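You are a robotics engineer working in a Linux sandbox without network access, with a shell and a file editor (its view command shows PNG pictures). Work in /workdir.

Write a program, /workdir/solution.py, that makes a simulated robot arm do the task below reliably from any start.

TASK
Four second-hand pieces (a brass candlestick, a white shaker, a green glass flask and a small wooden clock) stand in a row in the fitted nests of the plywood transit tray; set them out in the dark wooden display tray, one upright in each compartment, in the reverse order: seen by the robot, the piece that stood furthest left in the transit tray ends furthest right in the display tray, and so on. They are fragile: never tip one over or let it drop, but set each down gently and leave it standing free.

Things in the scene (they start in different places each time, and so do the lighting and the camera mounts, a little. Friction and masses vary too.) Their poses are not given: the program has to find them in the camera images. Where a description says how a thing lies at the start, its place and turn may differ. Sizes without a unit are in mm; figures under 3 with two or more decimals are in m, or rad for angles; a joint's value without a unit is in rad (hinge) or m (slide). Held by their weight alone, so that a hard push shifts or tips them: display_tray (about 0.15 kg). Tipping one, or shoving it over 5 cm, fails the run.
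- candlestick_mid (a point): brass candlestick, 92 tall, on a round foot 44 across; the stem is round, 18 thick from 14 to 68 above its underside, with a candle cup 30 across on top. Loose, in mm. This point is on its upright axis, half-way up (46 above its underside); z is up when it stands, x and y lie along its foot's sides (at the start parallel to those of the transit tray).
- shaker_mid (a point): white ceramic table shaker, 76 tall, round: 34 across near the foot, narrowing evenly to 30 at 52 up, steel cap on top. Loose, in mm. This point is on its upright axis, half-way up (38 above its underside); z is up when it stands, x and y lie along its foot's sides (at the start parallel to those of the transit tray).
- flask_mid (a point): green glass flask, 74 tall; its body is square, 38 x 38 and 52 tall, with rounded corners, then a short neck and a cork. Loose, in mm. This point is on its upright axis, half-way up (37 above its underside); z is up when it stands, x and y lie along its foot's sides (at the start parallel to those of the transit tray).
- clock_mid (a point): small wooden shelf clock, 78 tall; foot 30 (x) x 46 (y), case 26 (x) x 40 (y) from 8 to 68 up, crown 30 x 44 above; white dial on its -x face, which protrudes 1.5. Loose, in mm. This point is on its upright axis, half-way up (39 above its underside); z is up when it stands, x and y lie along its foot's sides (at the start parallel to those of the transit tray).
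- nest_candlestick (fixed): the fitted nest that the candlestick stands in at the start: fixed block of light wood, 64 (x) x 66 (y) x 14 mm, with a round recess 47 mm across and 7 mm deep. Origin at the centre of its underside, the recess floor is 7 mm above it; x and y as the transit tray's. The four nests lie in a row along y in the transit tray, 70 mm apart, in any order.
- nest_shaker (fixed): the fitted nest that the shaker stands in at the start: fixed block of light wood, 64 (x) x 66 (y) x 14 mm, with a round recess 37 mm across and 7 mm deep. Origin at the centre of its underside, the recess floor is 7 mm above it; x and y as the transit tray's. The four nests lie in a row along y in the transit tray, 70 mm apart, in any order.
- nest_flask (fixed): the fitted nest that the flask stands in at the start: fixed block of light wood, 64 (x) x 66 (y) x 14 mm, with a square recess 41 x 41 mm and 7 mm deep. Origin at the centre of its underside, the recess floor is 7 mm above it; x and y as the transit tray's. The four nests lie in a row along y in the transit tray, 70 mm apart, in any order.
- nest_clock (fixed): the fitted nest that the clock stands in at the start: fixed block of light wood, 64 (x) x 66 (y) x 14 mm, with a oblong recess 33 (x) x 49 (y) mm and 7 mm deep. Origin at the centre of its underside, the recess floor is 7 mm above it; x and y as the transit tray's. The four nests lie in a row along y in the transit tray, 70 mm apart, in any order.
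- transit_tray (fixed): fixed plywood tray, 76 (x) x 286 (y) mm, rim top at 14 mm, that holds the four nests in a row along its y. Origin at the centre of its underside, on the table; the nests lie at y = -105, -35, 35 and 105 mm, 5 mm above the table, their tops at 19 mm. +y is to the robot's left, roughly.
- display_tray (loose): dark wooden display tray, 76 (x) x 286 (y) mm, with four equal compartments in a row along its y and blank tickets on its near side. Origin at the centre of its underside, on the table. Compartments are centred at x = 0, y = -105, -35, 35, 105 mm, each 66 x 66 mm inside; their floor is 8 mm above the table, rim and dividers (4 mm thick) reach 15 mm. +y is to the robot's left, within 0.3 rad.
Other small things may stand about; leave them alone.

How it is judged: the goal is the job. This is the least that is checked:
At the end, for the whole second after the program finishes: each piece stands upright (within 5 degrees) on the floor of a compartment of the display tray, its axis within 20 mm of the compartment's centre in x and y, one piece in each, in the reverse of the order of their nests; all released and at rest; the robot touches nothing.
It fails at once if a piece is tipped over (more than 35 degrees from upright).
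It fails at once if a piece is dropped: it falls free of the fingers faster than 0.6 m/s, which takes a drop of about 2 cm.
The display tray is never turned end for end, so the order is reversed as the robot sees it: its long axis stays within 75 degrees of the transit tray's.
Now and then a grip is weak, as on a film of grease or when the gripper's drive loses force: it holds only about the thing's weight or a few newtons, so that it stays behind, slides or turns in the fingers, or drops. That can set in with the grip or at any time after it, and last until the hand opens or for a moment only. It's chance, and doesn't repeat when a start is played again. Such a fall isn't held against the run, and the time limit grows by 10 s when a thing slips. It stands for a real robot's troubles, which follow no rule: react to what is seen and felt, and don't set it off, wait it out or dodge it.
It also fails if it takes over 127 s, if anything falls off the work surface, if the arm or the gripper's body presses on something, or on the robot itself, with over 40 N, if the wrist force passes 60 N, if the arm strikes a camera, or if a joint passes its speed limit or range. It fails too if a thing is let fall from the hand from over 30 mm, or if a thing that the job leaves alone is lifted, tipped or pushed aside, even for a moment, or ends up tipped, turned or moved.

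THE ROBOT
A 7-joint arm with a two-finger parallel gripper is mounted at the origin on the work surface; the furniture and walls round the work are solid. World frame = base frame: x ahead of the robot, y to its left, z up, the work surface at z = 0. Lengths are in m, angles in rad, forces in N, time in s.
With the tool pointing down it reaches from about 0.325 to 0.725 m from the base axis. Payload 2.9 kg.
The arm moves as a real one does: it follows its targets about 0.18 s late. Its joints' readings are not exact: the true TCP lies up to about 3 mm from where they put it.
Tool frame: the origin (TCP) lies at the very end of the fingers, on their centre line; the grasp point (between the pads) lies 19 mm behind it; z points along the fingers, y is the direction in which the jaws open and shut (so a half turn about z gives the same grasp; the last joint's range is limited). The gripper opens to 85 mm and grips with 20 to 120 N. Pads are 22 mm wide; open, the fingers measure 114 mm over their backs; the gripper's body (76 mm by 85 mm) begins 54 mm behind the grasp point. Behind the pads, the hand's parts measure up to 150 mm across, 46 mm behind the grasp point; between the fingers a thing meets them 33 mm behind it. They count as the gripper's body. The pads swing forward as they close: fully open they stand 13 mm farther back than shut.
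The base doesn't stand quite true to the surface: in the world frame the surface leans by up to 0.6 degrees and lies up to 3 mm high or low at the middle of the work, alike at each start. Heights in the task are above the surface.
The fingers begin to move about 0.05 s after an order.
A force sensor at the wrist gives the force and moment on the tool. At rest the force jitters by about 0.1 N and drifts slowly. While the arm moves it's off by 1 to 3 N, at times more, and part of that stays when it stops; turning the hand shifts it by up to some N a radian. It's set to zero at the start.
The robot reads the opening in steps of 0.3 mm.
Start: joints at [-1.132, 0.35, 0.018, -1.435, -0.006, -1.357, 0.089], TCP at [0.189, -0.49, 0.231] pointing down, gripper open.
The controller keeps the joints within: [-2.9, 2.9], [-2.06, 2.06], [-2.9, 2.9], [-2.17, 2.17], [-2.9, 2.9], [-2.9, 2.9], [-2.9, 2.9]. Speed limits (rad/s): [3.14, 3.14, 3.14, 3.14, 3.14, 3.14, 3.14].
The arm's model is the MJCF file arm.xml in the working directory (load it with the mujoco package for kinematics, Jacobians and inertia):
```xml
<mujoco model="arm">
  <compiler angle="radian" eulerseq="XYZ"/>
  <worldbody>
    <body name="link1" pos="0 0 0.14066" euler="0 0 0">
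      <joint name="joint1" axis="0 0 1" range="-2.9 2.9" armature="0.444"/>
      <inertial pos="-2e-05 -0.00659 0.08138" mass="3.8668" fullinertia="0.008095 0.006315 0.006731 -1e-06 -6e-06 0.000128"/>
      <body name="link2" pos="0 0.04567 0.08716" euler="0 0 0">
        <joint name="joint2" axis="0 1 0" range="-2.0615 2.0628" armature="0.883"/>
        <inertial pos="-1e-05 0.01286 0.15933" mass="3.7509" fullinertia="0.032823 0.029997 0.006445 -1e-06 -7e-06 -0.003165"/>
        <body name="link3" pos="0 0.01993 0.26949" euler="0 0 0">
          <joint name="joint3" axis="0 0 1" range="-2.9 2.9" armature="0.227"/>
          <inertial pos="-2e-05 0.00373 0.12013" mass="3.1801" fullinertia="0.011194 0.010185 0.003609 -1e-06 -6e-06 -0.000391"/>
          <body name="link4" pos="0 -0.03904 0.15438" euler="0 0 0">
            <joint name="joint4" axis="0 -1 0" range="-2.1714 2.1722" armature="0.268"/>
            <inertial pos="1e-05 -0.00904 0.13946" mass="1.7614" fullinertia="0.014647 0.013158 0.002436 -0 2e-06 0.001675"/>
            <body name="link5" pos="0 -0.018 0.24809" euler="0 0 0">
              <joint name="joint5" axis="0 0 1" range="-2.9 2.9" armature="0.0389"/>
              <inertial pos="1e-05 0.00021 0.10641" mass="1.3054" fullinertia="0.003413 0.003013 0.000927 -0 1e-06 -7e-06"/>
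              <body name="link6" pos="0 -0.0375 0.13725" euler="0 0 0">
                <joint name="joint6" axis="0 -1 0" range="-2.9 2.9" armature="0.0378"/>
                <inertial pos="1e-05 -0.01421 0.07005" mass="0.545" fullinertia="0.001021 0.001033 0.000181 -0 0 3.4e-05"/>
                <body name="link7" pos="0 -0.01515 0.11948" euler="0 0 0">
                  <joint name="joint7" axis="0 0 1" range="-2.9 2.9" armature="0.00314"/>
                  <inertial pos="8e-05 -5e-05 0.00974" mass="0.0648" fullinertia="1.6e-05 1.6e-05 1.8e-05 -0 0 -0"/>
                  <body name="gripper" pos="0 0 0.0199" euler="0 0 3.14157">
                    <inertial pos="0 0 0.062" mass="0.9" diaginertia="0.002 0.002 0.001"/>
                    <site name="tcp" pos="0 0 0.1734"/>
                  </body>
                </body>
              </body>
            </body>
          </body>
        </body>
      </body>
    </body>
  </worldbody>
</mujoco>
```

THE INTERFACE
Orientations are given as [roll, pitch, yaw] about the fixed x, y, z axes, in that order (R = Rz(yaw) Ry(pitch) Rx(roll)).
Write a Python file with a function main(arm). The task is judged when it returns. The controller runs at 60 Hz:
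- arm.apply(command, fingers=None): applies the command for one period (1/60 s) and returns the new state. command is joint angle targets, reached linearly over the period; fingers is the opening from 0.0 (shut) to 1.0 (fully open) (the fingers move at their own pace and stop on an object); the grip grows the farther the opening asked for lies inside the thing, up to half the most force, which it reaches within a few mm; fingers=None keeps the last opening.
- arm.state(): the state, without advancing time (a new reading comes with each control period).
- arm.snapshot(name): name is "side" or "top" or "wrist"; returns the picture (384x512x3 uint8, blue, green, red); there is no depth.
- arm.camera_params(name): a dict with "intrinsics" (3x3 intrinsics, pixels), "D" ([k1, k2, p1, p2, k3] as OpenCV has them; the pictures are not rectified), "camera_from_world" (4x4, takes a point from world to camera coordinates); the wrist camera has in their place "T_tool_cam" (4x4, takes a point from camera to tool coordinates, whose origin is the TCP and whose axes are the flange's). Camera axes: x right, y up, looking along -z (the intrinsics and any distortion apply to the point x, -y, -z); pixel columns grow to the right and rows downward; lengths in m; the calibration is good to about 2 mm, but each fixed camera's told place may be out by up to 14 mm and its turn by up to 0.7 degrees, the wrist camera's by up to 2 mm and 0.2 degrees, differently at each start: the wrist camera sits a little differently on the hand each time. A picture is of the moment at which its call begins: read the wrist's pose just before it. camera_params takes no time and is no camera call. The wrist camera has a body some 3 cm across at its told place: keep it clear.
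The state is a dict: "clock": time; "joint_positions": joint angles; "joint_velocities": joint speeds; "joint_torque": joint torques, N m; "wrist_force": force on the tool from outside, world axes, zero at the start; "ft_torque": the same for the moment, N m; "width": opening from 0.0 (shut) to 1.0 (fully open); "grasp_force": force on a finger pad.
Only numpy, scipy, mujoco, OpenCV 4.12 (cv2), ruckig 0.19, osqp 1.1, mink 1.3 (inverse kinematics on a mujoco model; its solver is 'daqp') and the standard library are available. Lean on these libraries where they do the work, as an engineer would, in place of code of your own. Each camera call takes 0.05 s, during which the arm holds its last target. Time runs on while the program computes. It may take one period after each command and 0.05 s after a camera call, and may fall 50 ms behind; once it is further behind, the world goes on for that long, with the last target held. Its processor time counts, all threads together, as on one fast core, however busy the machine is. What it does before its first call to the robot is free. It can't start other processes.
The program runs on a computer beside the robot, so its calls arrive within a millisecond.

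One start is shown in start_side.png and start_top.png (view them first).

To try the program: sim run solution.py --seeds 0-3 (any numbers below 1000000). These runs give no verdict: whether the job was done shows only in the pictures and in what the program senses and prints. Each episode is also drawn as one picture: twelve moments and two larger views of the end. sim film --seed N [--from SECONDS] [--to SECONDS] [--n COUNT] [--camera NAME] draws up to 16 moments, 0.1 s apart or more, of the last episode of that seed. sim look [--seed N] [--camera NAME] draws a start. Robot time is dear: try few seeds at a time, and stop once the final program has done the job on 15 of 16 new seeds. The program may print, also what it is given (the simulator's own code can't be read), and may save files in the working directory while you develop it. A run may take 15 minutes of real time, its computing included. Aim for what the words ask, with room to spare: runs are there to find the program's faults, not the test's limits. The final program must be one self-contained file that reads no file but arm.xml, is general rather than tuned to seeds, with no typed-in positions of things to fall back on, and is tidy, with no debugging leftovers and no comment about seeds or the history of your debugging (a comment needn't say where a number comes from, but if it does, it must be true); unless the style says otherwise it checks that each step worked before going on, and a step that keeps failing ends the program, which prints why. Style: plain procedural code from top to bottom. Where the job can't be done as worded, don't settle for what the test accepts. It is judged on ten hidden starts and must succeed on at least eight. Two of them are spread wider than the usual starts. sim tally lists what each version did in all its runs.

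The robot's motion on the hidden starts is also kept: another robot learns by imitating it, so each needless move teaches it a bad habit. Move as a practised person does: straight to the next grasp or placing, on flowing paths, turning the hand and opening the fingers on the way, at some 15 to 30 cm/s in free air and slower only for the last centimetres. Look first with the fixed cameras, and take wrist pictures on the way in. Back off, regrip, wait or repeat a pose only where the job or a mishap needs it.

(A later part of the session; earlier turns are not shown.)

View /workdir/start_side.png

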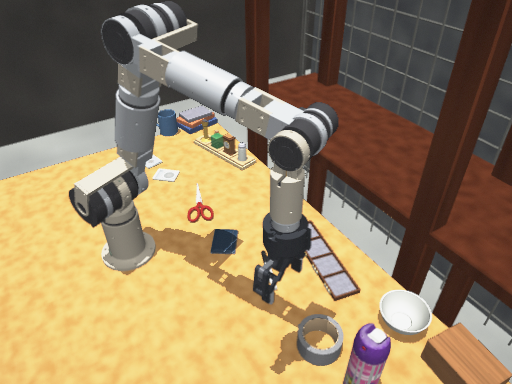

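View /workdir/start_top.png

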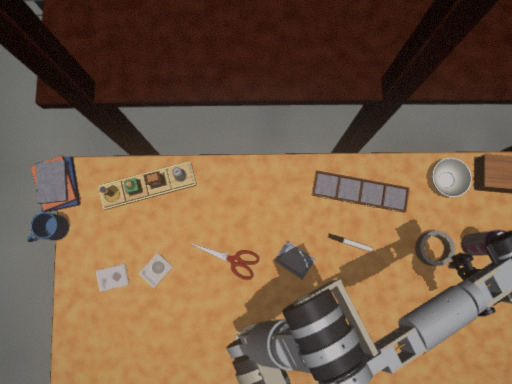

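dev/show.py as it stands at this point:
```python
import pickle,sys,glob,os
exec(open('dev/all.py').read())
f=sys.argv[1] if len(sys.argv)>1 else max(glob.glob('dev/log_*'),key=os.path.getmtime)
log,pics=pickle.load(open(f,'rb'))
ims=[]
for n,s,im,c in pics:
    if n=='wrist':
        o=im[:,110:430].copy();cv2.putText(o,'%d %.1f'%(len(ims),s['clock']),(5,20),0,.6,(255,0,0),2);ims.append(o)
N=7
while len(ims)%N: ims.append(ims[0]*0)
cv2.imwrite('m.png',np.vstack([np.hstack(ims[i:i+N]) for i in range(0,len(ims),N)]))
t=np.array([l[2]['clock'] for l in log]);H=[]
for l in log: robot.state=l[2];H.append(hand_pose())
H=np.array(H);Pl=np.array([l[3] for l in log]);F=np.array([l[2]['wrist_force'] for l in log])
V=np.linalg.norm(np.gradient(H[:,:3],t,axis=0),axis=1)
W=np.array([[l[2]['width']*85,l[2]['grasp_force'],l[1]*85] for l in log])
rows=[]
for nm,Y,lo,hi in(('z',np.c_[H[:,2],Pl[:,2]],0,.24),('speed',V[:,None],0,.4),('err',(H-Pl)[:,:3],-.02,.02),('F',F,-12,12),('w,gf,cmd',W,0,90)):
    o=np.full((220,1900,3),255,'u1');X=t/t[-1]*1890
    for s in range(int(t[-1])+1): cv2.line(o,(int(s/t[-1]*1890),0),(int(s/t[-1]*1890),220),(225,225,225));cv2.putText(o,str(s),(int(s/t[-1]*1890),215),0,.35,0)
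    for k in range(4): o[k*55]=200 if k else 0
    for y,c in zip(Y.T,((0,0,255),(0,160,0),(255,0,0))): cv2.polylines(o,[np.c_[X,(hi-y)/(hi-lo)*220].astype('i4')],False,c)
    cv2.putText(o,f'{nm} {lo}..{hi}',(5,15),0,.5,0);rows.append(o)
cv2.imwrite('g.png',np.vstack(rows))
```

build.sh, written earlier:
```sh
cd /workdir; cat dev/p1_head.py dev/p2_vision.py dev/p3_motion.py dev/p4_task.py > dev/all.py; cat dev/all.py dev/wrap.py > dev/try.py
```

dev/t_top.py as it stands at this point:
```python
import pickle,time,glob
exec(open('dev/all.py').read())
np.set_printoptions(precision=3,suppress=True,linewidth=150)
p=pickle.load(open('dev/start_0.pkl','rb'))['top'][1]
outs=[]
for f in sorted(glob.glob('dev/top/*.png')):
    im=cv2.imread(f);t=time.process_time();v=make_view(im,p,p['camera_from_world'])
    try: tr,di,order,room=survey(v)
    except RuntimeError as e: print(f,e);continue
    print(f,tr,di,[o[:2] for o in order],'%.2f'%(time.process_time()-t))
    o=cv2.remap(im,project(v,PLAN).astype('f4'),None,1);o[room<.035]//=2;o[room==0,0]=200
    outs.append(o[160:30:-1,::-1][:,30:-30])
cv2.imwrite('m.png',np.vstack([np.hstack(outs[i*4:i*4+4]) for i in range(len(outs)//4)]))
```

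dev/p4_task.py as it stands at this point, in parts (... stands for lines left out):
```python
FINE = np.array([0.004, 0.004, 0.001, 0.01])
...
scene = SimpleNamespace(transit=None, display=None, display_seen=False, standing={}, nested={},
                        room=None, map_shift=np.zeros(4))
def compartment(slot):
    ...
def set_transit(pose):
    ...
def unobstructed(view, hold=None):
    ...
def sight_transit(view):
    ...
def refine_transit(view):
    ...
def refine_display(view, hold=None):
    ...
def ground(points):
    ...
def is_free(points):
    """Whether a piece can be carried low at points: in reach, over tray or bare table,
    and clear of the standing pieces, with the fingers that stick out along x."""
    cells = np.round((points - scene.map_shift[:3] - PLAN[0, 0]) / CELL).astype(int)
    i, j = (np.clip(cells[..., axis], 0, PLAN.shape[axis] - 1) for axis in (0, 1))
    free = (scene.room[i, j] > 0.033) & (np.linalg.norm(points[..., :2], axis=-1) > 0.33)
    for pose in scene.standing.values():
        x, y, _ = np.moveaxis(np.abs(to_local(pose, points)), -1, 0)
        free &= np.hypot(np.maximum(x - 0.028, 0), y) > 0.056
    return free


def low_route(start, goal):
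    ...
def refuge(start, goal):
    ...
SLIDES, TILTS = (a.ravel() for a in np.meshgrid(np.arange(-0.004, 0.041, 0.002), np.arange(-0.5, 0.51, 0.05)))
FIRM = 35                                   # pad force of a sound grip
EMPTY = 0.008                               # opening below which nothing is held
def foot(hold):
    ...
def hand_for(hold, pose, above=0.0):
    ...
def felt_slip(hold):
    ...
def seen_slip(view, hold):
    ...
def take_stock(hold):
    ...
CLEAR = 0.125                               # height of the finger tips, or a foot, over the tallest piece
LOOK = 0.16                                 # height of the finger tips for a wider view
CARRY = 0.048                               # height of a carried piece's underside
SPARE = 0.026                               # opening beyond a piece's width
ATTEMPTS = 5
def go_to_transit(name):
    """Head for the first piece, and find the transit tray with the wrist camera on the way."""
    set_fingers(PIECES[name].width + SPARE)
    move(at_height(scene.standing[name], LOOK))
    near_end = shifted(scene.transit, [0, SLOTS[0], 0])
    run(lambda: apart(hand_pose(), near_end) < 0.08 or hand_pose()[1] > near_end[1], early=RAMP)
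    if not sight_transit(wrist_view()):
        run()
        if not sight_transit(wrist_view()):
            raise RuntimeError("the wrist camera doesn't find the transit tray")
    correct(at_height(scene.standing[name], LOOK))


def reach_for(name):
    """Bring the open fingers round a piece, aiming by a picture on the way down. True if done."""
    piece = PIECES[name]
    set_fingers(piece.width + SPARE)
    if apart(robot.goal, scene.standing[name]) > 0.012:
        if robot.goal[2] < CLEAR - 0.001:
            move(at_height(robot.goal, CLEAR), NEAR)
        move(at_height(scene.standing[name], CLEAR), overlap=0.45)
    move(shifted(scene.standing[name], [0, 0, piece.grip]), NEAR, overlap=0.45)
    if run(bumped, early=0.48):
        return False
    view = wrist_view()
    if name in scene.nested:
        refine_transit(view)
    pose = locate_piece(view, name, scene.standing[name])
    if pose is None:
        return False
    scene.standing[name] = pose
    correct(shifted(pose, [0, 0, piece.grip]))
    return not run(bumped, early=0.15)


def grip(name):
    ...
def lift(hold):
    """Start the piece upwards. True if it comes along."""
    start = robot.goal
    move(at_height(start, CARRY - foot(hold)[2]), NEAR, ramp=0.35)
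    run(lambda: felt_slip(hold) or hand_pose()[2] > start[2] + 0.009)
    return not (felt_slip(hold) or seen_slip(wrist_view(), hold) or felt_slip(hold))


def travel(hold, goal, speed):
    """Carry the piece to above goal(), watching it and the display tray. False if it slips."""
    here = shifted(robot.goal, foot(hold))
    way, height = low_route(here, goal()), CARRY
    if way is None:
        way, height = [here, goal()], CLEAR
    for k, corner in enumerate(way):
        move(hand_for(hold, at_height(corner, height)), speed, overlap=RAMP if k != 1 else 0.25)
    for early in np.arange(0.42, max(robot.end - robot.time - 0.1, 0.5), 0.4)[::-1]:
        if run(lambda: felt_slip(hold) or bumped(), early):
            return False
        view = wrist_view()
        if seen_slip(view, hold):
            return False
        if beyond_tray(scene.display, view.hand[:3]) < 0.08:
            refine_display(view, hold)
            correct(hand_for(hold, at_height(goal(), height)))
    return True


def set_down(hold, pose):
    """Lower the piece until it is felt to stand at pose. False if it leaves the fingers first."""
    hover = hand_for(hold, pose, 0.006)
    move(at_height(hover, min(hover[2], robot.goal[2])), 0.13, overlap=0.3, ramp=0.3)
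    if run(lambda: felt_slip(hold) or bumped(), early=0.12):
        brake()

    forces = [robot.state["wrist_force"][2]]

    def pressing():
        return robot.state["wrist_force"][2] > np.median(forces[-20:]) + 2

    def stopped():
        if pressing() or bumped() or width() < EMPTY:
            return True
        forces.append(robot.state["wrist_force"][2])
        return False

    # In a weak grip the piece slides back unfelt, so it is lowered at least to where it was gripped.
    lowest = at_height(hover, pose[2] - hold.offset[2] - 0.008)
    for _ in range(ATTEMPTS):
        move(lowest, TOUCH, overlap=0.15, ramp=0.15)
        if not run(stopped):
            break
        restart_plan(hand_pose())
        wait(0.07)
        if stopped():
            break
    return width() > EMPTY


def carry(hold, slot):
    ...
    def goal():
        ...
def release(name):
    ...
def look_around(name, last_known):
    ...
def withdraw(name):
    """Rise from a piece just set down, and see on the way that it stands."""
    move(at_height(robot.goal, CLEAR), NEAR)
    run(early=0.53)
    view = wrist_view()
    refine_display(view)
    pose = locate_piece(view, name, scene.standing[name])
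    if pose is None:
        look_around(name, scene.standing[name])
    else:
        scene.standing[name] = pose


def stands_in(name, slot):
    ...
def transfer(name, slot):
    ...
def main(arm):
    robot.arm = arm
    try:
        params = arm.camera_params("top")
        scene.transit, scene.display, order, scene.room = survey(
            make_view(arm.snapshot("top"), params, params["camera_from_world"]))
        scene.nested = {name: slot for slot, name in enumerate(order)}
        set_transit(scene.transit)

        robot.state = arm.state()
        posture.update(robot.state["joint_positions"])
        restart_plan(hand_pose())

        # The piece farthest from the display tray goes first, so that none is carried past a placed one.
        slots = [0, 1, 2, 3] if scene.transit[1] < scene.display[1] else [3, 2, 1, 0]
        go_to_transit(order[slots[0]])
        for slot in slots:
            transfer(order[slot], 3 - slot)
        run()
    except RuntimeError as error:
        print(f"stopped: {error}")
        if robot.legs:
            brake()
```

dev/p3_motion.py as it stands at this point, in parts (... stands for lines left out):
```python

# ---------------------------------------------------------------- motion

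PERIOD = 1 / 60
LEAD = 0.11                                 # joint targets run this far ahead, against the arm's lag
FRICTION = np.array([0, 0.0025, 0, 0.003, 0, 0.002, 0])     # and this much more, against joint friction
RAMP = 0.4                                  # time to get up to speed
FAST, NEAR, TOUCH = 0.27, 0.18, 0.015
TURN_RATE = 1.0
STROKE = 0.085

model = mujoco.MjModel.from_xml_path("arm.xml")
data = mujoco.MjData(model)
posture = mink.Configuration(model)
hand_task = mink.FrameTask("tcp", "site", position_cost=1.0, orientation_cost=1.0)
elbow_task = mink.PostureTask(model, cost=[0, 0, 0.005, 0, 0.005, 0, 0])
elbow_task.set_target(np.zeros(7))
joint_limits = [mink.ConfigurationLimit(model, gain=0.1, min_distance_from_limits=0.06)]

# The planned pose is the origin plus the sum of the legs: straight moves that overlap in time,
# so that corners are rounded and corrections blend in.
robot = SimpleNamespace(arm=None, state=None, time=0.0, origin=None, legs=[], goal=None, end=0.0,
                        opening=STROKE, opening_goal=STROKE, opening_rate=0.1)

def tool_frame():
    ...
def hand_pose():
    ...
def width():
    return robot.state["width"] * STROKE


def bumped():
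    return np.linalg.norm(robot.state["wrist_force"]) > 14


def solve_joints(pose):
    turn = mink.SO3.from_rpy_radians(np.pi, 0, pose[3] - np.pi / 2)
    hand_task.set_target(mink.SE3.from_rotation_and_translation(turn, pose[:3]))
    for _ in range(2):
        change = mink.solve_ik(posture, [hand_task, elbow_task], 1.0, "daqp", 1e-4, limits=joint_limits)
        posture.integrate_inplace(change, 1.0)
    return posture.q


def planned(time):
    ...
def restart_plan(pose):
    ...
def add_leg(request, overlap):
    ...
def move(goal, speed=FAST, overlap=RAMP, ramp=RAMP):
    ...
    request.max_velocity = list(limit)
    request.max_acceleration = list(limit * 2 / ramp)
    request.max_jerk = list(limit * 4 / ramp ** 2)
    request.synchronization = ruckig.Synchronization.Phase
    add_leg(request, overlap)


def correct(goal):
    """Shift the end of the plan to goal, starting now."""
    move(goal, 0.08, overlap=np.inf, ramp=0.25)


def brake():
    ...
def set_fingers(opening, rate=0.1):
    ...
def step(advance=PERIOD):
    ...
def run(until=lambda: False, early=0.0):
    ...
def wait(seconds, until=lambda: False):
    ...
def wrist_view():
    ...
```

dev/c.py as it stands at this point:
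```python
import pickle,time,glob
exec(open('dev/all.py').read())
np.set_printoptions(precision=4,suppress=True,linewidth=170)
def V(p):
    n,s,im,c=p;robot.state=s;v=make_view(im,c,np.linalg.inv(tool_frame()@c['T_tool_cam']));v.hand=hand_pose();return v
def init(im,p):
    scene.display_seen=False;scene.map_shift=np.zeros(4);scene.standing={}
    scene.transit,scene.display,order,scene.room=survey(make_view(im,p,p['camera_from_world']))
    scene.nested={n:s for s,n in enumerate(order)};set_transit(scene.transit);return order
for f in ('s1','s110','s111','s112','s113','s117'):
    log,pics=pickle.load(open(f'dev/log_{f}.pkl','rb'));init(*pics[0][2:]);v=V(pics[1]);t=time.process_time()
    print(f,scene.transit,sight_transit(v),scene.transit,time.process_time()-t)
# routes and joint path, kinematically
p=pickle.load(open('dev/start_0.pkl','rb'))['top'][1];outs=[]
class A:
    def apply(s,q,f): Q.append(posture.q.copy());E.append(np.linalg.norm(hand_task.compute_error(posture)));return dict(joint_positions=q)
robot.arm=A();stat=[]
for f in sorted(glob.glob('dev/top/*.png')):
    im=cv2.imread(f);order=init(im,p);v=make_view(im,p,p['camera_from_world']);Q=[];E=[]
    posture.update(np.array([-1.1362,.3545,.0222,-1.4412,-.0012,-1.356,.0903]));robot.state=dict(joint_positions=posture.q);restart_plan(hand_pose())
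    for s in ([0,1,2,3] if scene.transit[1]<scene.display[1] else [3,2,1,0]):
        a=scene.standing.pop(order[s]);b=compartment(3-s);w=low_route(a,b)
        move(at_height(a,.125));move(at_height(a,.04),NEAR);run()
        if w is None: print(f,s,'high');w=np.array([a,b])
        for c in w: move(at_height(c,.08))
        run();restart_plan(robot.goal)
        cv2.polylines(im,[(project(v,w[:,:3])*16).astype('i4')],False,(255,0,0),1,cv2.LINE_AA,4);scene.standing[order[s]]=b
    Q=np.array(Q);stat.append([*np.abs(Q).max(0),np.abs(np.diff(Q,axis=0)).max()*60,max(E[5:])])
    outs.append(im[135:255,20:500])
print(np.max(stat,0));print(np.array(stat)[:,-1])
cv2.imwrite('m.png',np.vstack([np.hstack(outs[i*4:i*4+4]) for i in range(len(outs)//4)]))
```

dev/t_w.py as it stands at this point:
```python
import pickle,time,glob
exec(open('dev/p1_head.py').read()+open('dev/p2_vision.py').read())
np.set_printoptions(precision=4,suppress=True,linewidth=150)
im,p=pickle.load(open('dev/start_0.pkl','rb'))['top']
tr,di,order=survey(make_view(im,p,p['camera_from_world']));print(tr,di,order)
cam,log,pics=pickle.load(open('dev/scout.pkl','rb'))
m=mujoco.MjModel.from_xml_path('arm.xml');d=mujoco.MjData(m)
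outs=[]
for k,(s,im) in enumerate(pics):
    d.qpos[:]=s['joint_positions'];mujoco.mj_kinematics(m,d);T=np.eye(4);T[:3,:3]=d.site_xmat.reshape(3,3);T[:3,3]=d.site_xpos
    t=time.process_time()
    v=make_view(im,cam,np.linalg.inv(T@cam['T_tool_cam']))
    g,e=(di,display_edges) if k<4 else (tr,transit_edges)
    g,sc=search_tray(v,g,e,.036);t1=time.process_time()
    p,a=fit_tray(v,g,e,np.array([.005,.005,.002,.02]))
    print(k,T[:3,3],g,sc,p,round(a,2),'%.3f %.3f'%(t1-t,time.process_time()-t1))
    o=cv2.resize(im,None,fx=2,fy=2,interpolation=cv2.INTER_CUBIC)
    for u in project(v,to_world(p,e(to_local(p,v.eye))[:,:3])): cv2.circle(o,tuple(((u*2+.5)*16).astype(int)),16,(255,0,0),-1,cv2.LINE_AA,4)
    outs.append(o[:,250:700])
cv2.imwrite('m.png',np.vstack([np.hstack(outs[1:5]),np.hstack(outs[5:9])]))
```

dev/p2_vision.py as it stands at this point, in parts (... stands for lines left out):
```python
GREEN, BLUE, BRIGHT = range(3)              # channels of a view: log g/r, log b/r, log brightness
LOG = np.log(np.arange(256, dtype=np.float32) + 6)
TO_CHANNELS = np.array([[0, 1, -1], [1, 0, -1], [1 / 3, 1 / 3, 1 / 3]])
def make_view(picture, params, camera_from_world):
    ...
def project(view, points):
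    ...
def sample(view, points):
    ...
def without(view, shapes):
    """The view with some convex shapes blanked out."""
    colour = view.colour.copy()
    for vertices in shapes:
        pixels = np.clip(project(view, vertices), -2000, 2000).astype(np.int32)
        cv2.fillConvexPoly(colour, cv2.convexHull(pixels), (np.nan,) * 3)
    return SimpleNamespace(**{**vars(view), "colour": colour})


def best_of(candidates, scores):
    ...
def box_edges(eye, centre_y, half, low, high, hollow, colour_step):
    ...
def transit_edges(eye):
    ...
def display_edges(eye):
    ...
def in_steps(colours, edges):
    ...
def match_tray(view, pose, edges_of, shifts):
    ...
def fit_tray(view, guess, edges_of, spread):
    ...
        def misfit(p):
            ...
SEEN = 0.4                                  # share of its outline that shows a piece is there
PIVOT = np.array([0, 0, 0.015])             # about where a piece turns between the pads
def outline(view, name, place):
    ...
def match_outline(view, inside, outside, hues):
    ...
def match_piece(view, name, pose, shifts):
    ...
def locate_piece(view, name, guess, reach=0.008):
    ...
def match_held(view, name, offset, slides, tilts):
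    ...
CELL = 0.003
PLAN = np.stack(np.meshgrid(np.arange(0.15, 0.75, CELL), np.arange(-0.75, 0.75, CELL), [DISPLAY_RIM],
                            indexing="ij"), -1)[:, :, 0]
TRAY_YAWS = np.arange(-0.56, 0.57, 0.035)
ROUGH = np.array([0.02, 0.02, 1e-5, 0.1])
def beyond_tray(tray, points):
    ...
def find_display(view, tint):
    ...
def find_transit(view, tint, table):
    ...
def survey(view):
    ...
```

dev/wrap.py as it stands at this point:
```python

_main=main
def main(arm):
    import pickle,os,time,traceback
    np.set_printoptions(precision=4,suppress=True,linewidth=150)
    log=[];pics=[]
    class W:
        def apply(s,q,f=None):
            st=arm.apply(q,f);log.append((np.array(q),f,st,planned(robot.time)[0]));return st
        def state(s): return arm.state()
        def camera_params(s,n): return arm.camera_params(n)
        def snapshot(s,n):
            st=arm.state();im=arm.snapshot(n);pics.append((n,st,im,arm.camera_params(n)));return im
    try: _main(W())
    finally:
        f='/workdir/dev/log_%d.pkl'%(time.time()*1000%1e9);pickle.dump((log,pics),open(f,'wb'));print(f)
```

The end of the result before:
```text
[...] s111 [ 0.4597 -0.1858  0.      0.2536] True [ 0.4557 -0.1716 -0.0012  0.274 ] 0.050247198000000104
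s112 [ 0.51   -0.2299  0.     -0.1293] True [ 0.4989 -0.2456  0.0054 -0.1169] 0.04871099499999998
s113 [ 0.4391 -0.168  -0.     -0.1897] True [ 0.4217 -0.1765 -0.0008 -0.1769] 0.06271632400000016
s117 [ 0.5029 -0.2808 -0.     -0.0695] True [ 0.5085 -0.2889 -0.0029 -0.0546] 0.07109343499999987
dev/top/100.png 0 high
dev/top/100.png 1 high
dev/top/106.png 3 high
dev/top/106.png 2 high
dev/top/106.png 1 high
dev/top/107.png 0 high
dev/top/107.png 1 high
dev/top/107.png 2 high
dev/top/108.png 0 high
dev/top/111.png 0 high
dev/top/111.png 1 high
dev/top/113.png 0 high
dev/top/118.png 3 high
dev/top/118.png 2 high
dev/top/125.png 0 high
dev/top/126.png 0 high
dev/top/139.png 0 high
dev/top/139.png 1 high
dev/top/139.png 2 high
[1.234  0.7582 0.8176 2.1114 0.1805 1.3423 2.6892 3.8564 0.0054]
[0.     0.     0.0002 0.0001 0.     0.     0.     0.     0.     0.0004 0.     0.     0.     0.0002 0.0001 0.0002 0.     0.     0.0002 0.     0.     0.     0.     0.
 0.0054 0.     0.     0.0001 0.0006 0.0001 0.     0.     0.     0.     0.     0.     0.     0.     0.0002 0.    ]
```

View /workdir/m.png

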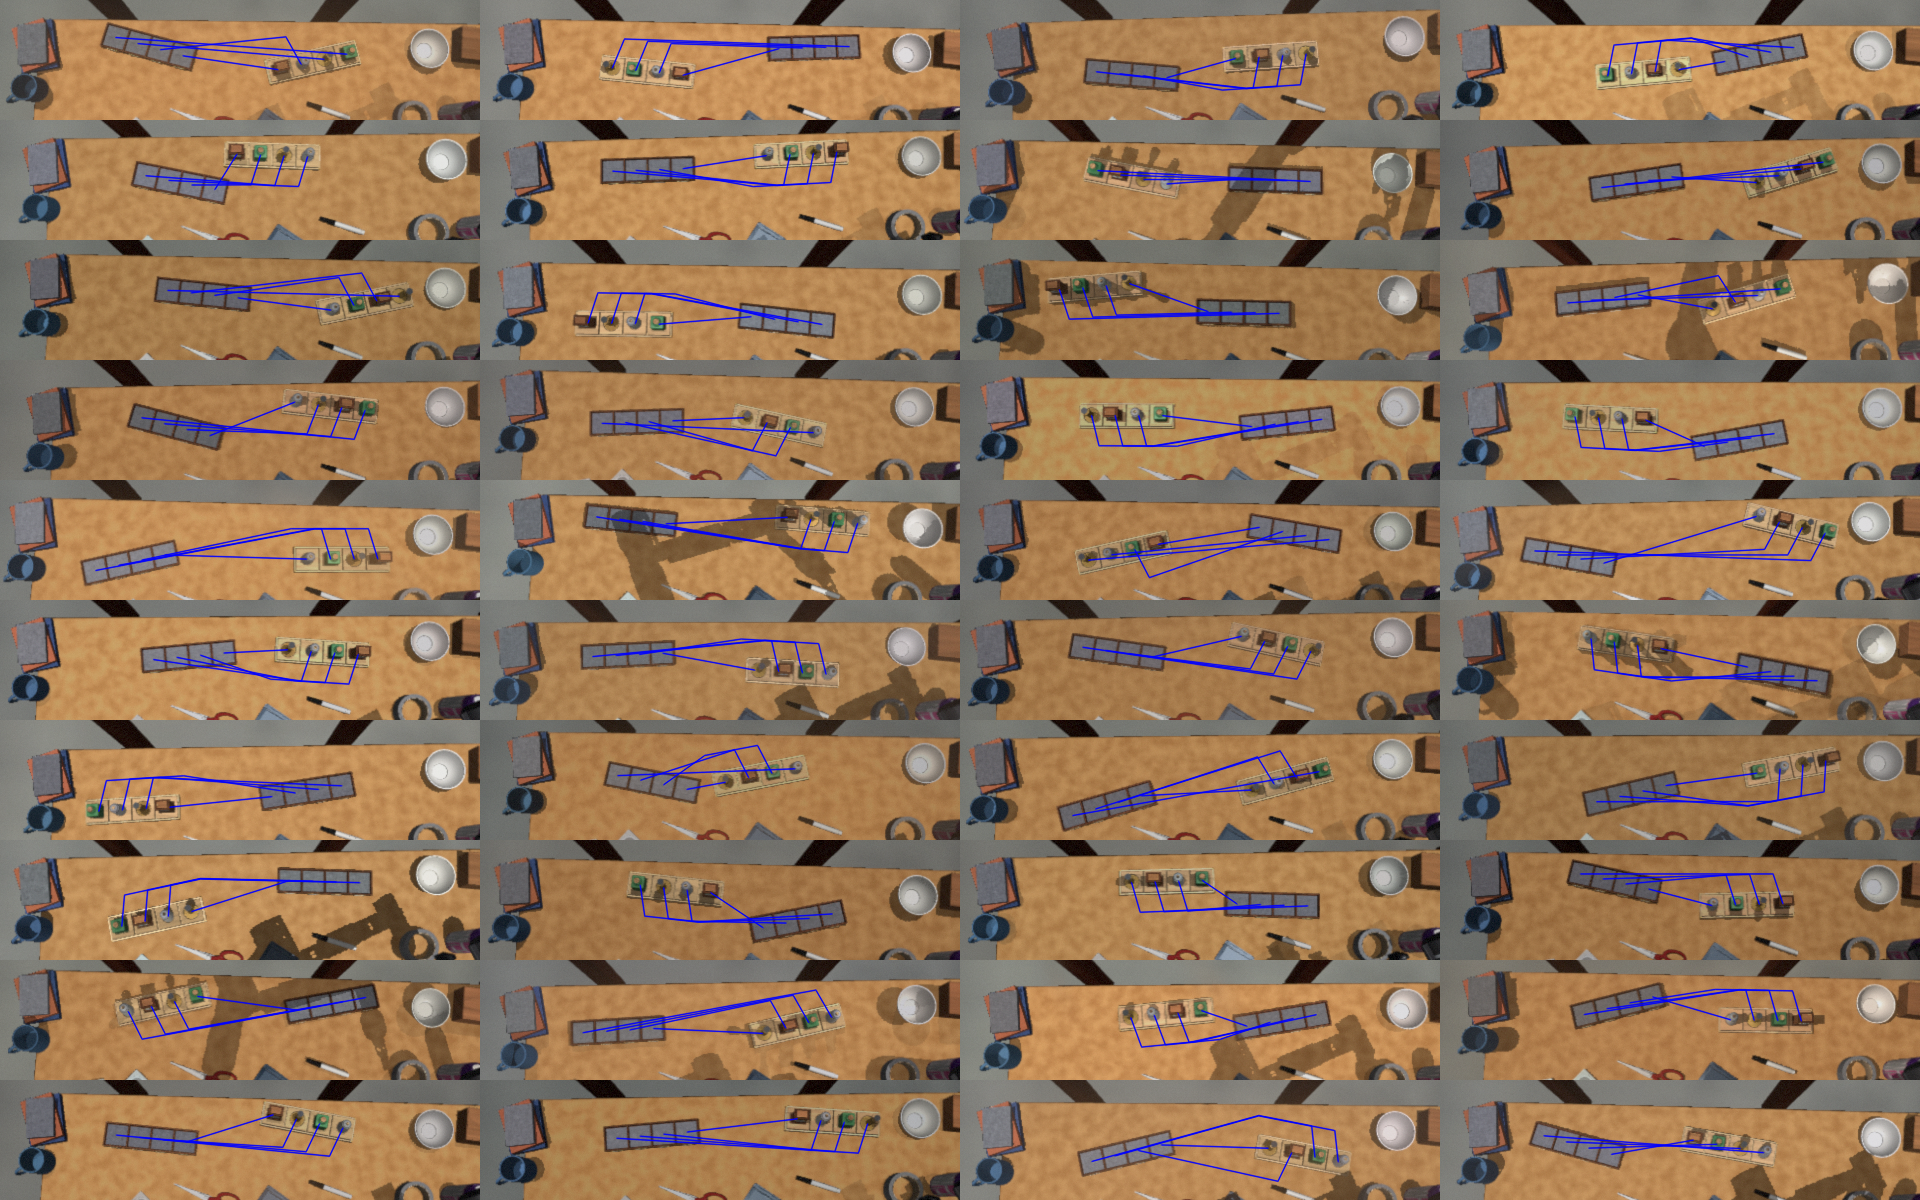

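```bash
cd /workdir; sed -i 's/scene.room\[i, j\] > 0.033/scene.room[i, j] > 0.026/' dev/p4_task.py; sh dev/build.sh; cat > dev/d.py <<'E'
exec(open('dev/all.py').read())
np.set_printoptions(precision=2,suppress=True,linewidth=170)
joint_limits=[mink.ConfigurationLimit(model,gain=1)]
for pose in ([.33,.47,.05,-.35],[.35,.3,.05,-.3],[.35,.15,.12,-.3],[.5,.5,.05,-.3]):
  for q3 in (0,.3,.6,.9,-.3):
    elbow_task=mink.PostureTask(model,cost=[0,0,.05,0,0,0,0]);elbow_task.set_target(np.array([0,0,q3,0,0,0,0]))
    posture.update(np.array([.5,.35,0,-1.44,0,-1.35,2]))
    for _ in range(50): q=solve_joints(np.array(pose))
    print(pose,q,'%.4f'%np.linalg.norm(hand_task.compute_error(posture)))
E
python dev/d.py
```

```text
[0.33, 0.47, 0.05, -0.35] [ 1.1   0.65 -0.1  -1.49  0.07 -1.01  2.9 ] 0.0011
[0.33, 0.47, 0.05, -0.35] [ 1.09  0.65 -0.09 -1.49  0.07 -1.01  2.9 ] 0.0043
[0.33, 0.47, 0.05, -0.35] [ 1.07  0.64 -0.07 -1.5   0.06 -1.    2.9 ] 0.0075
[0.33, 0.47, 0.05, -0.35] [ 1.06  0.64 -0.06 -1.5   0.05 -1.    2.9 ] 0.0107
[0.33, 0.47, 0.05, -0.35] [ 1.23  0.7  -0.3  -1.44  0.23 -1.03  2.8 ] 0.0000
[0.35, 0.3, 0.05, -0.3] [ 0.8   0.41  0.   -1.88 -0.   -0.85  2.68] 0.0000
[0.35, 0.3, 0.05, -0.3] [ 0.56  0.37  0.3  -1.95 -0.14 -0.85  2.81] 0.0000
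[0.35, 0.3, 0.05, -0.3] [ 0.36  0.35  0.54 -2.   -0.23 -0.86  2.9 ] 0.0012
[0.35, 0.3, 0.05, -0.3] [ 0.32  0.34  0.58 -2.   -0.24 -0.86  2.9 ] 0.0065
[0.35, 0.3, 0.05, -0.3] [ 1.04  0.48 -0.3  -1.81  0.18 -0.87  2.52] 0.0000
[0.35, 0.15, 0.12, -0.3] [ 0.52  0.14  0.   -2.02  0.   -0.98  2.39] 0.0000
[0.35, 0.15, 0.12, -0.3] [ 0.24  0.09  0.3  -2.08 -0.03 -0.98  2.43] 0.0000
[0.35, 0.15, 0.12, -0.3] [-0.03  0.05  0.6  -2.12 -0.04 -0.97  2.46] 0.0000
[0.35, 0.15, 0.12, -0.3] [-0.31  0.02  0.9  -2.16 -0.02 -0.97  2.47] 0.0000
[0.35, 0.15, 0.12, -0.3] [ 0.79  0.2  -0.3  -1.97  0.07 -0.98  2.33] 0.0000
[0.5, 0.5, 0.05, -0.3] [ 0.85  0.93 -0.   -0.96 -0.   -1.26  2.72] 0.0000
[0.5, 0.5, 0.05, -0.3] [ 0.7   0.88  0.3  -1.04 -0.24 -1.25  2.85] 0.0000
[0.5, 0.5, 0.05, -0.3] [ 0.63  0.88  0.44 -1.07 -0.35 -1.26  2.9 ] 0.0020
[0.5, 0.5, 0.05, -0.3] [ 0.62  0.88  0.45 -1.07 -0.36 -1.27  2.9 ] 0.0054
[0.5, 0.5, 0.05, -0.3] [ 0.97  1.   -0.3  -0.88  0.26 -1.29  2.6 ] 0.0000
```

```bash
cd /workdir; python - <<'E'
s=open('dev/p3_motion.py').read()
s=s.replace('''elbow_task = mink.PostureTask(model, cost=[0, 0, 0.005, 0, 0.005, 0, 0])
elbow_task.set_target(np.zeros(7))
joint_limits = [mink.ConfigurationLimit(model, gain=0.1, min_distance_from_limits=0.06)]''','''elbow_task = mink.PostureTask(model, cost=[0, 0, 0.02, 0, 0, 0, 0])
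joint_limits = [mink.ConfigurationLimit(model, min_distance_from_limits=0.04)]''')
s=s.replace('''def solve_joints(pose):
''','''def solve_joints(pose):
    # The elbow swings out where the last joint would otherwise come near its limit.
    last_joint = np.arctan2(pose[1], pose[0]) + np.pi / 2 - pose[3]
    elbow_task.set_target(np.eye(7)[2] * -0.1 * np.logaddexp(0, (last_joint - 2.55) / 0.07))
''')
open('dev/p3_motion.py','w').write(s)
s=open('dev/c.py').read()
s=s.replace("np.abs(np.diff(Q,axis=0))","np.abs(np.diff(Q[3:],axis=0))")
open('dev/c.py','w').write(s)
E
sh dev/build.sh; OMP_NUM_THREADS=1 python dev/c.py | tail -n +7; sim run dev/try.py --seeds 110,117,124,107
```

```text
dev/top/106.png 3 high
dev/top/106.png 2 high
dev/top/106.png 1 high
dev/top/107.png 0 high
dev/top/107.png 1 high
dev/top/108.png 0 high
dev/top/111.png 0 high
dev/top/111.png 1 high
dev/top/125.png 0 high
dev/top/139.png 0 high
dev/top/139.png 1 high
dev/top/139.png 2 high
[1.1175 0.7585 0.4666 2.1314 0.0905 1.3425 2.6286 2.8969 0.0059]
[0.     0.     0.0019 0.     0.     0.     0.     0.     0.     0.0028 0.     0.     0.     0.0018 0.0003 0.0019 0.     0.     0.0016 0.     0.     0.     0.     0.
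 0.0059 0.     0.     0.0002 0.0034 0.0004 0.     0.     0.     0.     0.     0.     0.     0.     0.002  0.    ]
seed 110: ran (31.24 s, 0.24 s of it while the program computed)
  peaks (forces smoothed over 0.04 s; joint_speed as a share of its limit): {'wrist_N': 12.33, 'joint_speed': 0.31}
  printed:
    the clock stands in compartment 1 from the right
    the flask stands in compartment 2 from the right
    the shaker stands in compartment 3 from the right
    the candlestick stands in compartment 4 from the right
    /workdir/dev/log_217802001.pkl
seed 117: ran (8.08 s, 0.17 s of it while the program computed)
  peaks (forces smoothed over 0.04 s; joint_speed as a share of its limit): {'wrist_N': 6.29, 'joint_speed': 0.29}
  printed:
    stopped: the wrist camera doesn't find the display tray
    /workdir/dev/log_217763449.pkl
seed 124: ran (33.39 s, 0.21 s of it while the program computed)
  peaks (forces smoothed over 0.04 s; joint_speed as a share of its limit): {'wrist_N': 10.68, 'joint_speed': 0.32}
  printed:
    the flask stands in compartment 1 from the right
    the shaker stands in compartment 2 from the right
    the candlestick stands in compartment 3 from the right
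    the clock stands in compartment 4 from the right
    /workdir/dev/log_217805941.pkl
seed 107: ran (30.81 s, 0.26 s of it while the program computed)
  peaks (forces smoothed over 0.04 s; joint_speed as a share of its limit): {'wrist_N': 11.24, 'joint_speed': 0.29}
  printed:
    the flask stands in compartment 4 from the right
    the clock stands in compartment 3 from the right
    the shaker stands in compartment 2 from the right
    the candlestick stands in compartment 1 from the right
    /workdir/dev/log_217803183.pkl
seed 107 drawn, picture: /workdir/pics/film_13_107.png
seed 110 drawn, picture: /workdir/pics/film_13_110.png
seed 117 drawn, picture: /workdir/pics/film_13_117.png
seed 124 drawn, picture: /workdir/pics/film_13_124.png
4 run
```

```bash
cd /workdir; python dev/show.py dev/log_217763449.pkl; cp m.png m1.png; python dev/show.py dev/log_217805941.pkl
```

View /workdir/m1.png

View /workdir/g.png

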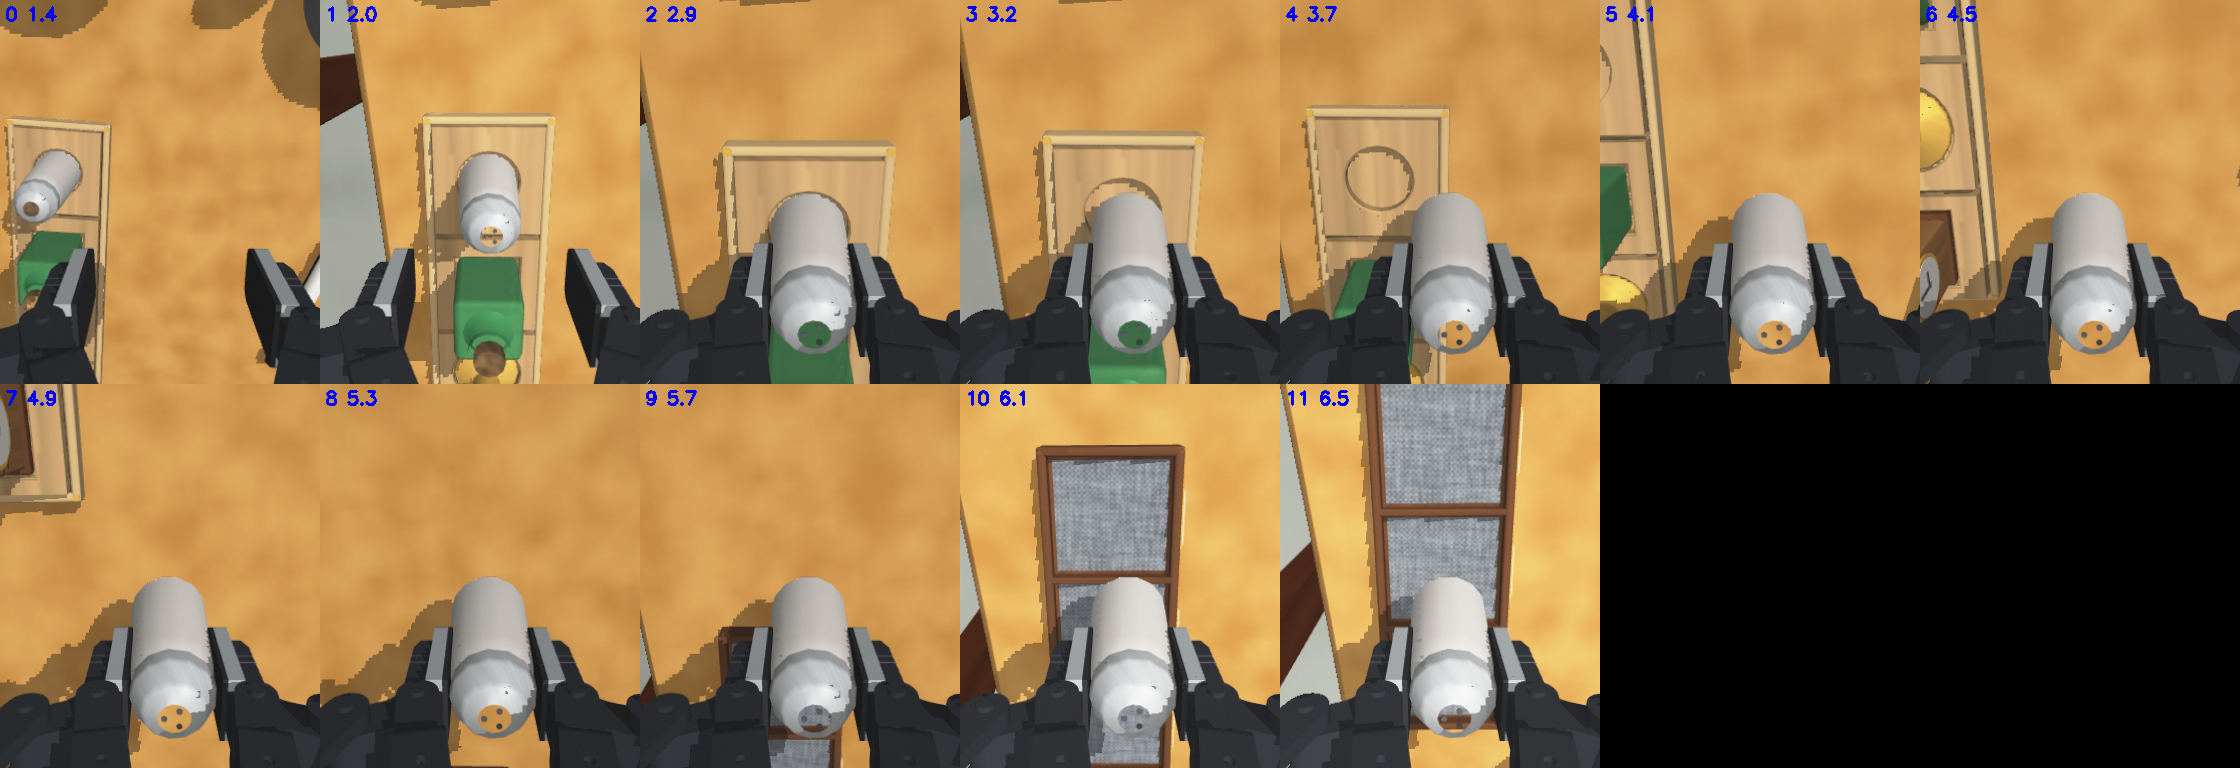

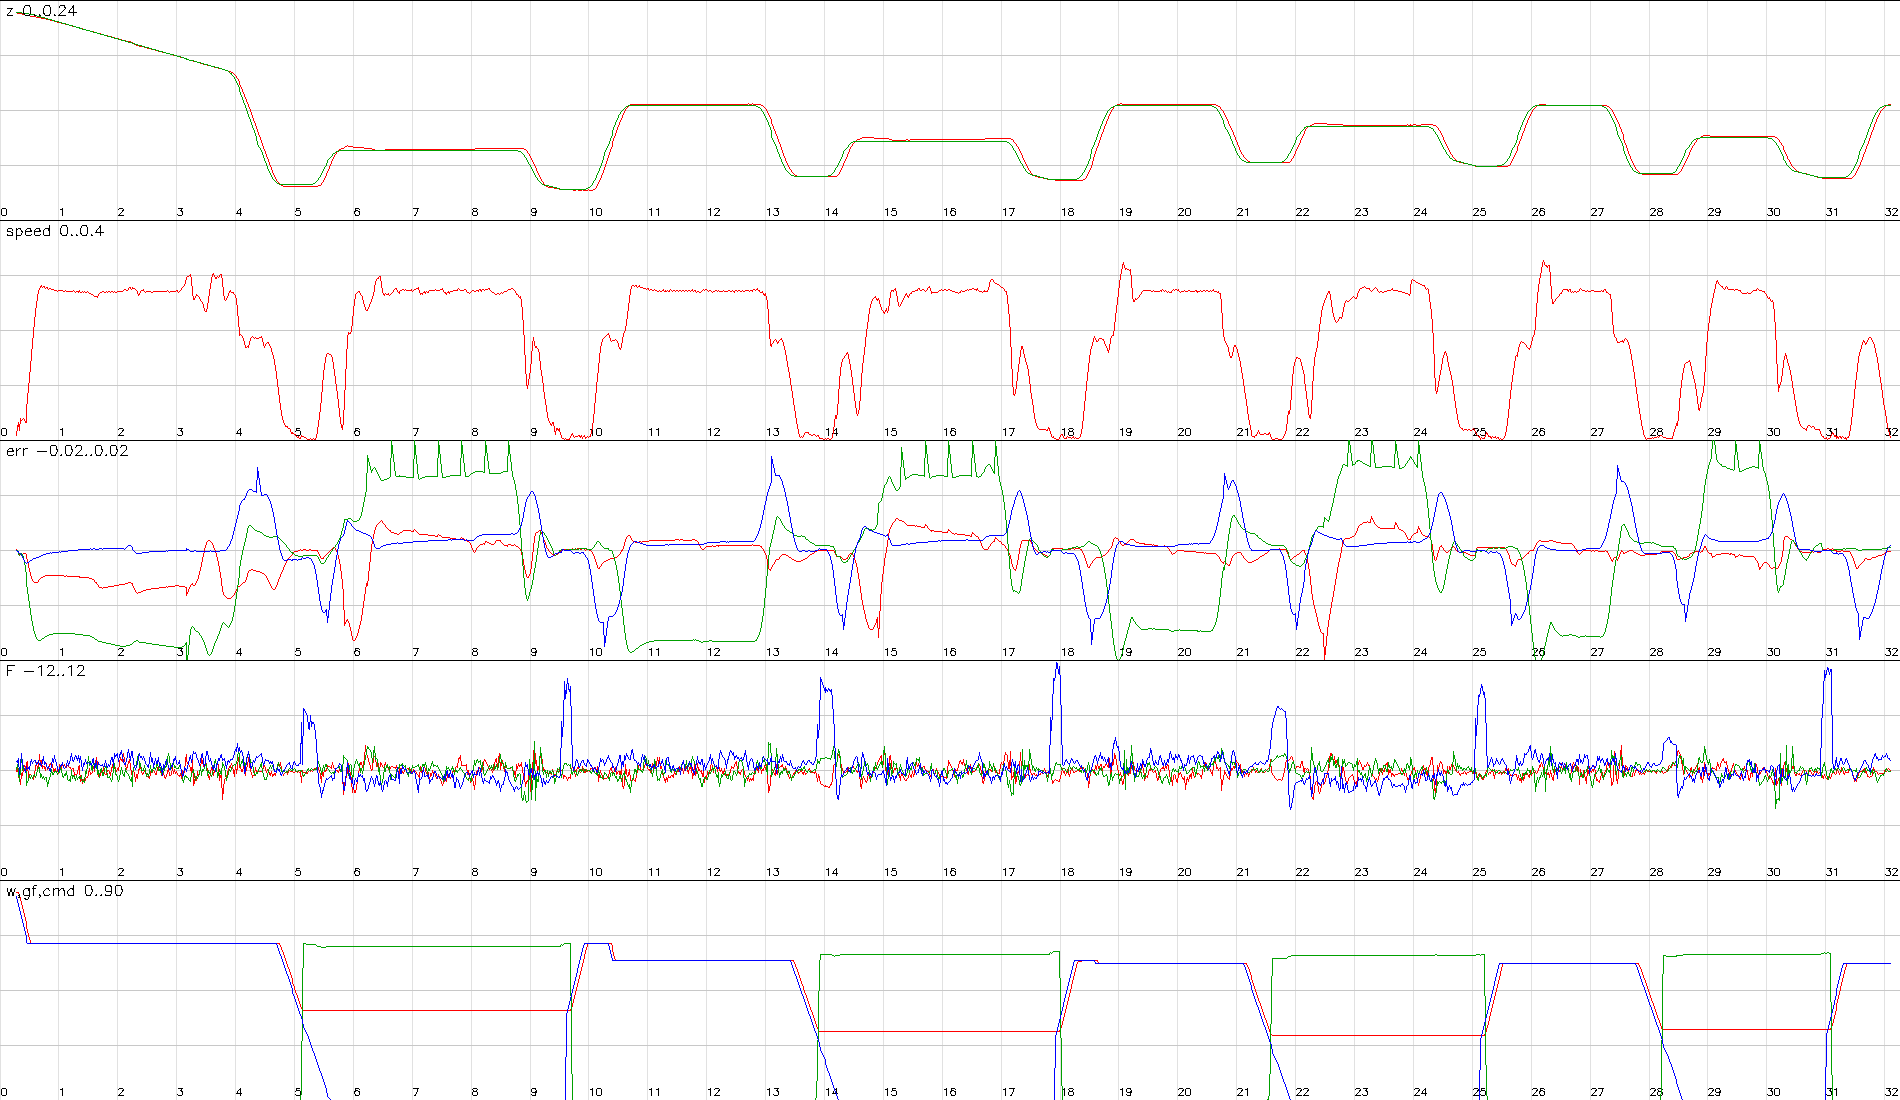

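```bash
cd /workdir; python - <<'E'
def sub(f,*pairs):
    s=open(f).read()
    for a,b in pairs:
        assert a in s,a
        s=s.replace(a,b)
    open(f,'w').write(s)
sub('dev/p2_vision.py',('''        pixels = np.clip(project(view, vertices), -2000, 2000).astype(np.int32)
        cv2.fillConvexPoly(colour, cv2.convexHull(pixels), (np.nan,) * 3)
''','''        pixels = project(view, vertices)
        if (vertices @ view.T[2, :3] + view.T[2, 3]).min() > 0 and np.abs(pixels).max() < 5000:
            cv2.fillConvexPoly(colour, cv2.convexHull(pixels.astype(np.int32)), (np.nan,) * 3)
'''))
sub('dev/p3_motion.py',("RAMP = 0.4                                  #","RAMP = 0.45                                 #"),
("FAST, NEAR, TOUCH = 0.27, 0.18, 0.015","FAST, NEAR, TOUCH = 0.27, 0.18, 0.014"),
("STROKE = 0.085\n","INNER_REACH = 0.335\nSTROKE = 0.085\n"),
('''def correct(goal):''','''def cross_to(goal):
    """Queue a move through free air, bowed outwards if a straight one would pass too near the base."""
    line = np.linspace(robot.goal, goal, 21)
    radii = np.linalg.norm(line[:, :2], axis=1)
    k = radii.argmin()
    if radii[k] < INNER_REACH and 0 < k < 20:
        move(np.append(line[k, :2] * (INNER_REACH + 0.015) / radii[k], line[k, 2:]))
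    move(goal)


def correct(goal):'''))
sub('dev/p4_task.py',("axis=-1) > 0.33)","axis=-1) > INNER_REACH)"),
("    move(at_height(scene.standing[name], LOOK))","    cross_to(at_height(scene.standing[name], LOOK))"),
("        move(at_height(scene.standing[name], CLEAR), overlap=0.45)","        cross_to(at_height(scene.standing[name], CLEAR))"),
("NEAR, overlap=0.45)\n    if run(bumped, early=0.48)","NEAR)\n    if run(bumped, early=0.5)"),
("NEAR, ramp=0.35)\n    run(lambda: felt_slip(hold) or hand_pose()[2] > start[2] + 0.009)","0.11, ramp=0.3)\n    run(lambda: felt_slip(hold) or hand_pose()[2] > start[2] + 0.008)"),
("RAMP if k != 1 else 0.25","RAMP if k != 1 else 0.3"),
("np.arange(0.42, max(robot.end - robot.time - 0.1, 0.5), 0.4)","np.arange(0.5, max(robot.end - robot.time - 0.1, 0.6), 0.4)"),
("0.13, overlap=0.3, ramp=0.3)","NEAR, overlap=0.4, ramp=0.4)"),
("        restart_plan(hand_pose())\n        wait(0.07)","        restart_plan(hand_pose() + [0, 0, 0.0007, 0])\n        wait(0.07)"),
("run(early=0.53)","run(early=RAMP + 0.09)"),
)
E
cat > dev/wrap.py <<'E'

_main=main
def main(arm):
    import pickle,time
    log=[];pics=[]
    class W:
        def apply(s,q,f=None):
            st=arm.apply(q,f);log.append((np.array(q),f,st,planned(robot.time)[0]));return st
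        def state(s): return arm.state()
        def camera_params(s,n): return arm.camera_params(n)
        def snapshot(s,n):
            st=arm.state();im=arm.snapshot(n);pics.append((n,st,im,arm.camera_params(n)));return im
    try: _main(W())
    finally:
        print('offsets mm',{n[:2]:np.round(to_local(scene.display,p[:3])[:2]*1000).tolist() for n,p in scene.standing.items()})
        f='/workdir/dev/log_%d.pkl'%(time.time()*1000%1e9);pickle.dump((log,pics),open(f,'wb'));print(f)
E
sh dev/build.sh; sim run dev/try.py --seeds 117,124,106,139,132,114
```

```text
seed 117: ran (33.49 s, 0.33 s of it while the program computed)
  peaks (forces smoothed over 0.04 s; joint_speed as a share of its limit): {'wrist_N': 7.07, 'joint_speed': 0.28}
  printed:
    the shaker stands in compartment 4 from the right
    the flask stands in compartment 3 from the right
    the candlestick stands in compartment 2 from the right
    the clock stands in compartment 1 from the right
    offsets mm {'sh': [2.0, 103.0], 'fl': [2.0, 34.0], 'ca': [-0.0, -36.0], 'cl': [3.0, -107.0]}
    /workdir/dev/log_217939653.pkl
seed 124: ran (34.41 s, 0.28 s of it while the program computed)
  peaks (forces smoothed over 0.04 s; joint_speed as a share of its limit): {'wrist_N': 8.37, 'joint_speed': 0.28}
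  printed:
    the flask stands in compartment 1 from the right
    the shaker stands in compartment 2 from the right
    the candlestick stands in compartment 3 from the right
    the clock stands in compartment 4 from the right
    offsets mm {'fl': [-3.0, -106.0], 'sh': [-1.0, -36.0], 'ca': [-1.0, 33.0], 'cl': [1.0, 104.0]}
    /workdir/dev/log_217939713.pkl
seed 106: ran (7.27 s, 0.91 s of it while the program computed)
  peaks (forces smoothed over 0.04 s; joint_speed as a share of its limit): {'wrist_N': 2.6, 'joint_speed': 0.3}
  printed:
    looking for the flask
    stopped: the flask is not to be seen standing upright
    offsets mm {'sh': [-17.0, 322.0], 'ca': [-7.0, 392.0], 'cl': [4.0, 461.0]}
    /workdir/dev/log_217891424.pkl
seed 139: ran (30.06 s, 0.28 s of it while the program computed)
  peaks (forces smoothed over 0.04 s; joint_speed as a share of its limit): {'wrist_N': 8.11, 'joint_speed': 0.31}
  printed:
    the shaker stands in compartment 4 from the right
    the candlestick stands in compartment 3 from the right
    the flask stands in compartment 2 from the right
    the clock stands in compartment 1 from the right
    offsets mm {'sh': [2.0, 103.0], 'ca': [0.0, 34.0], 'fl': [-0.0, -35.0], 'cl': [1.0, -106.0]}
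    /workdir/dev/log_217932114.pkl
seed 132: ran (33.22 s, 0.17 s of it while the program computed)
  peaks (forces smoothed over 0.04 s; joint_speed as a share of its limit): {'wrist_N': 7.11, 'joint_speed': 0.32}
  printed:
    the shaker stands in compartment 1 from the right
    the clock stands in compartment 2 from the right
    the candlestick stands in compartment 3 from the right
    the flask stands in compartment 4 from the right
    offsets mm {'sh': [-2.0, -108.0], 'cl': [-2.0, -38.0], 'ca': [-1.0, 33.0], 'fl': [-0.0, 100.0]}
    /workdir/dev/log_217975840.pkl
seed 114: ran (32.57 s, 0.23 s of it while the program computed)
  peaks (forces smoothed over 0.04 s; joint_speed as a share of its limit): {'wrist_N': 8.9, 'joint_speed': 0.28}
  printed:
    the candlestick stands in compartment 1 from the right
    the clock stands in compartment 2 from the right
    the shaker stands in compartment 3 from the right
    the flask stands in compartment 4 from the right
    offsets mm {'ca': [-2.0, -103.0], 'cl': [-2.0, -35.0], 'sh': [-0.0, 34.0], 'fl': [1.0, 102.0]}
    /workdir/dev/log_217993846.pkl
seed 106 drawn, picture: /workdir/pics/film_19_106.png
seed 114 drawn, picture: /workdir/pics/film_19_114.png
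seed 117 drawn, picture: /workdir/pics/film_19_117.png
seed 124 drawn, picture: /workdir/pics/film_19_124.png
seed 132 drawn, picture: /workdir/pics/film_19_132.png
seed 139 drawn, picture: /workdir/pics/film_19_139.png
6 run
```

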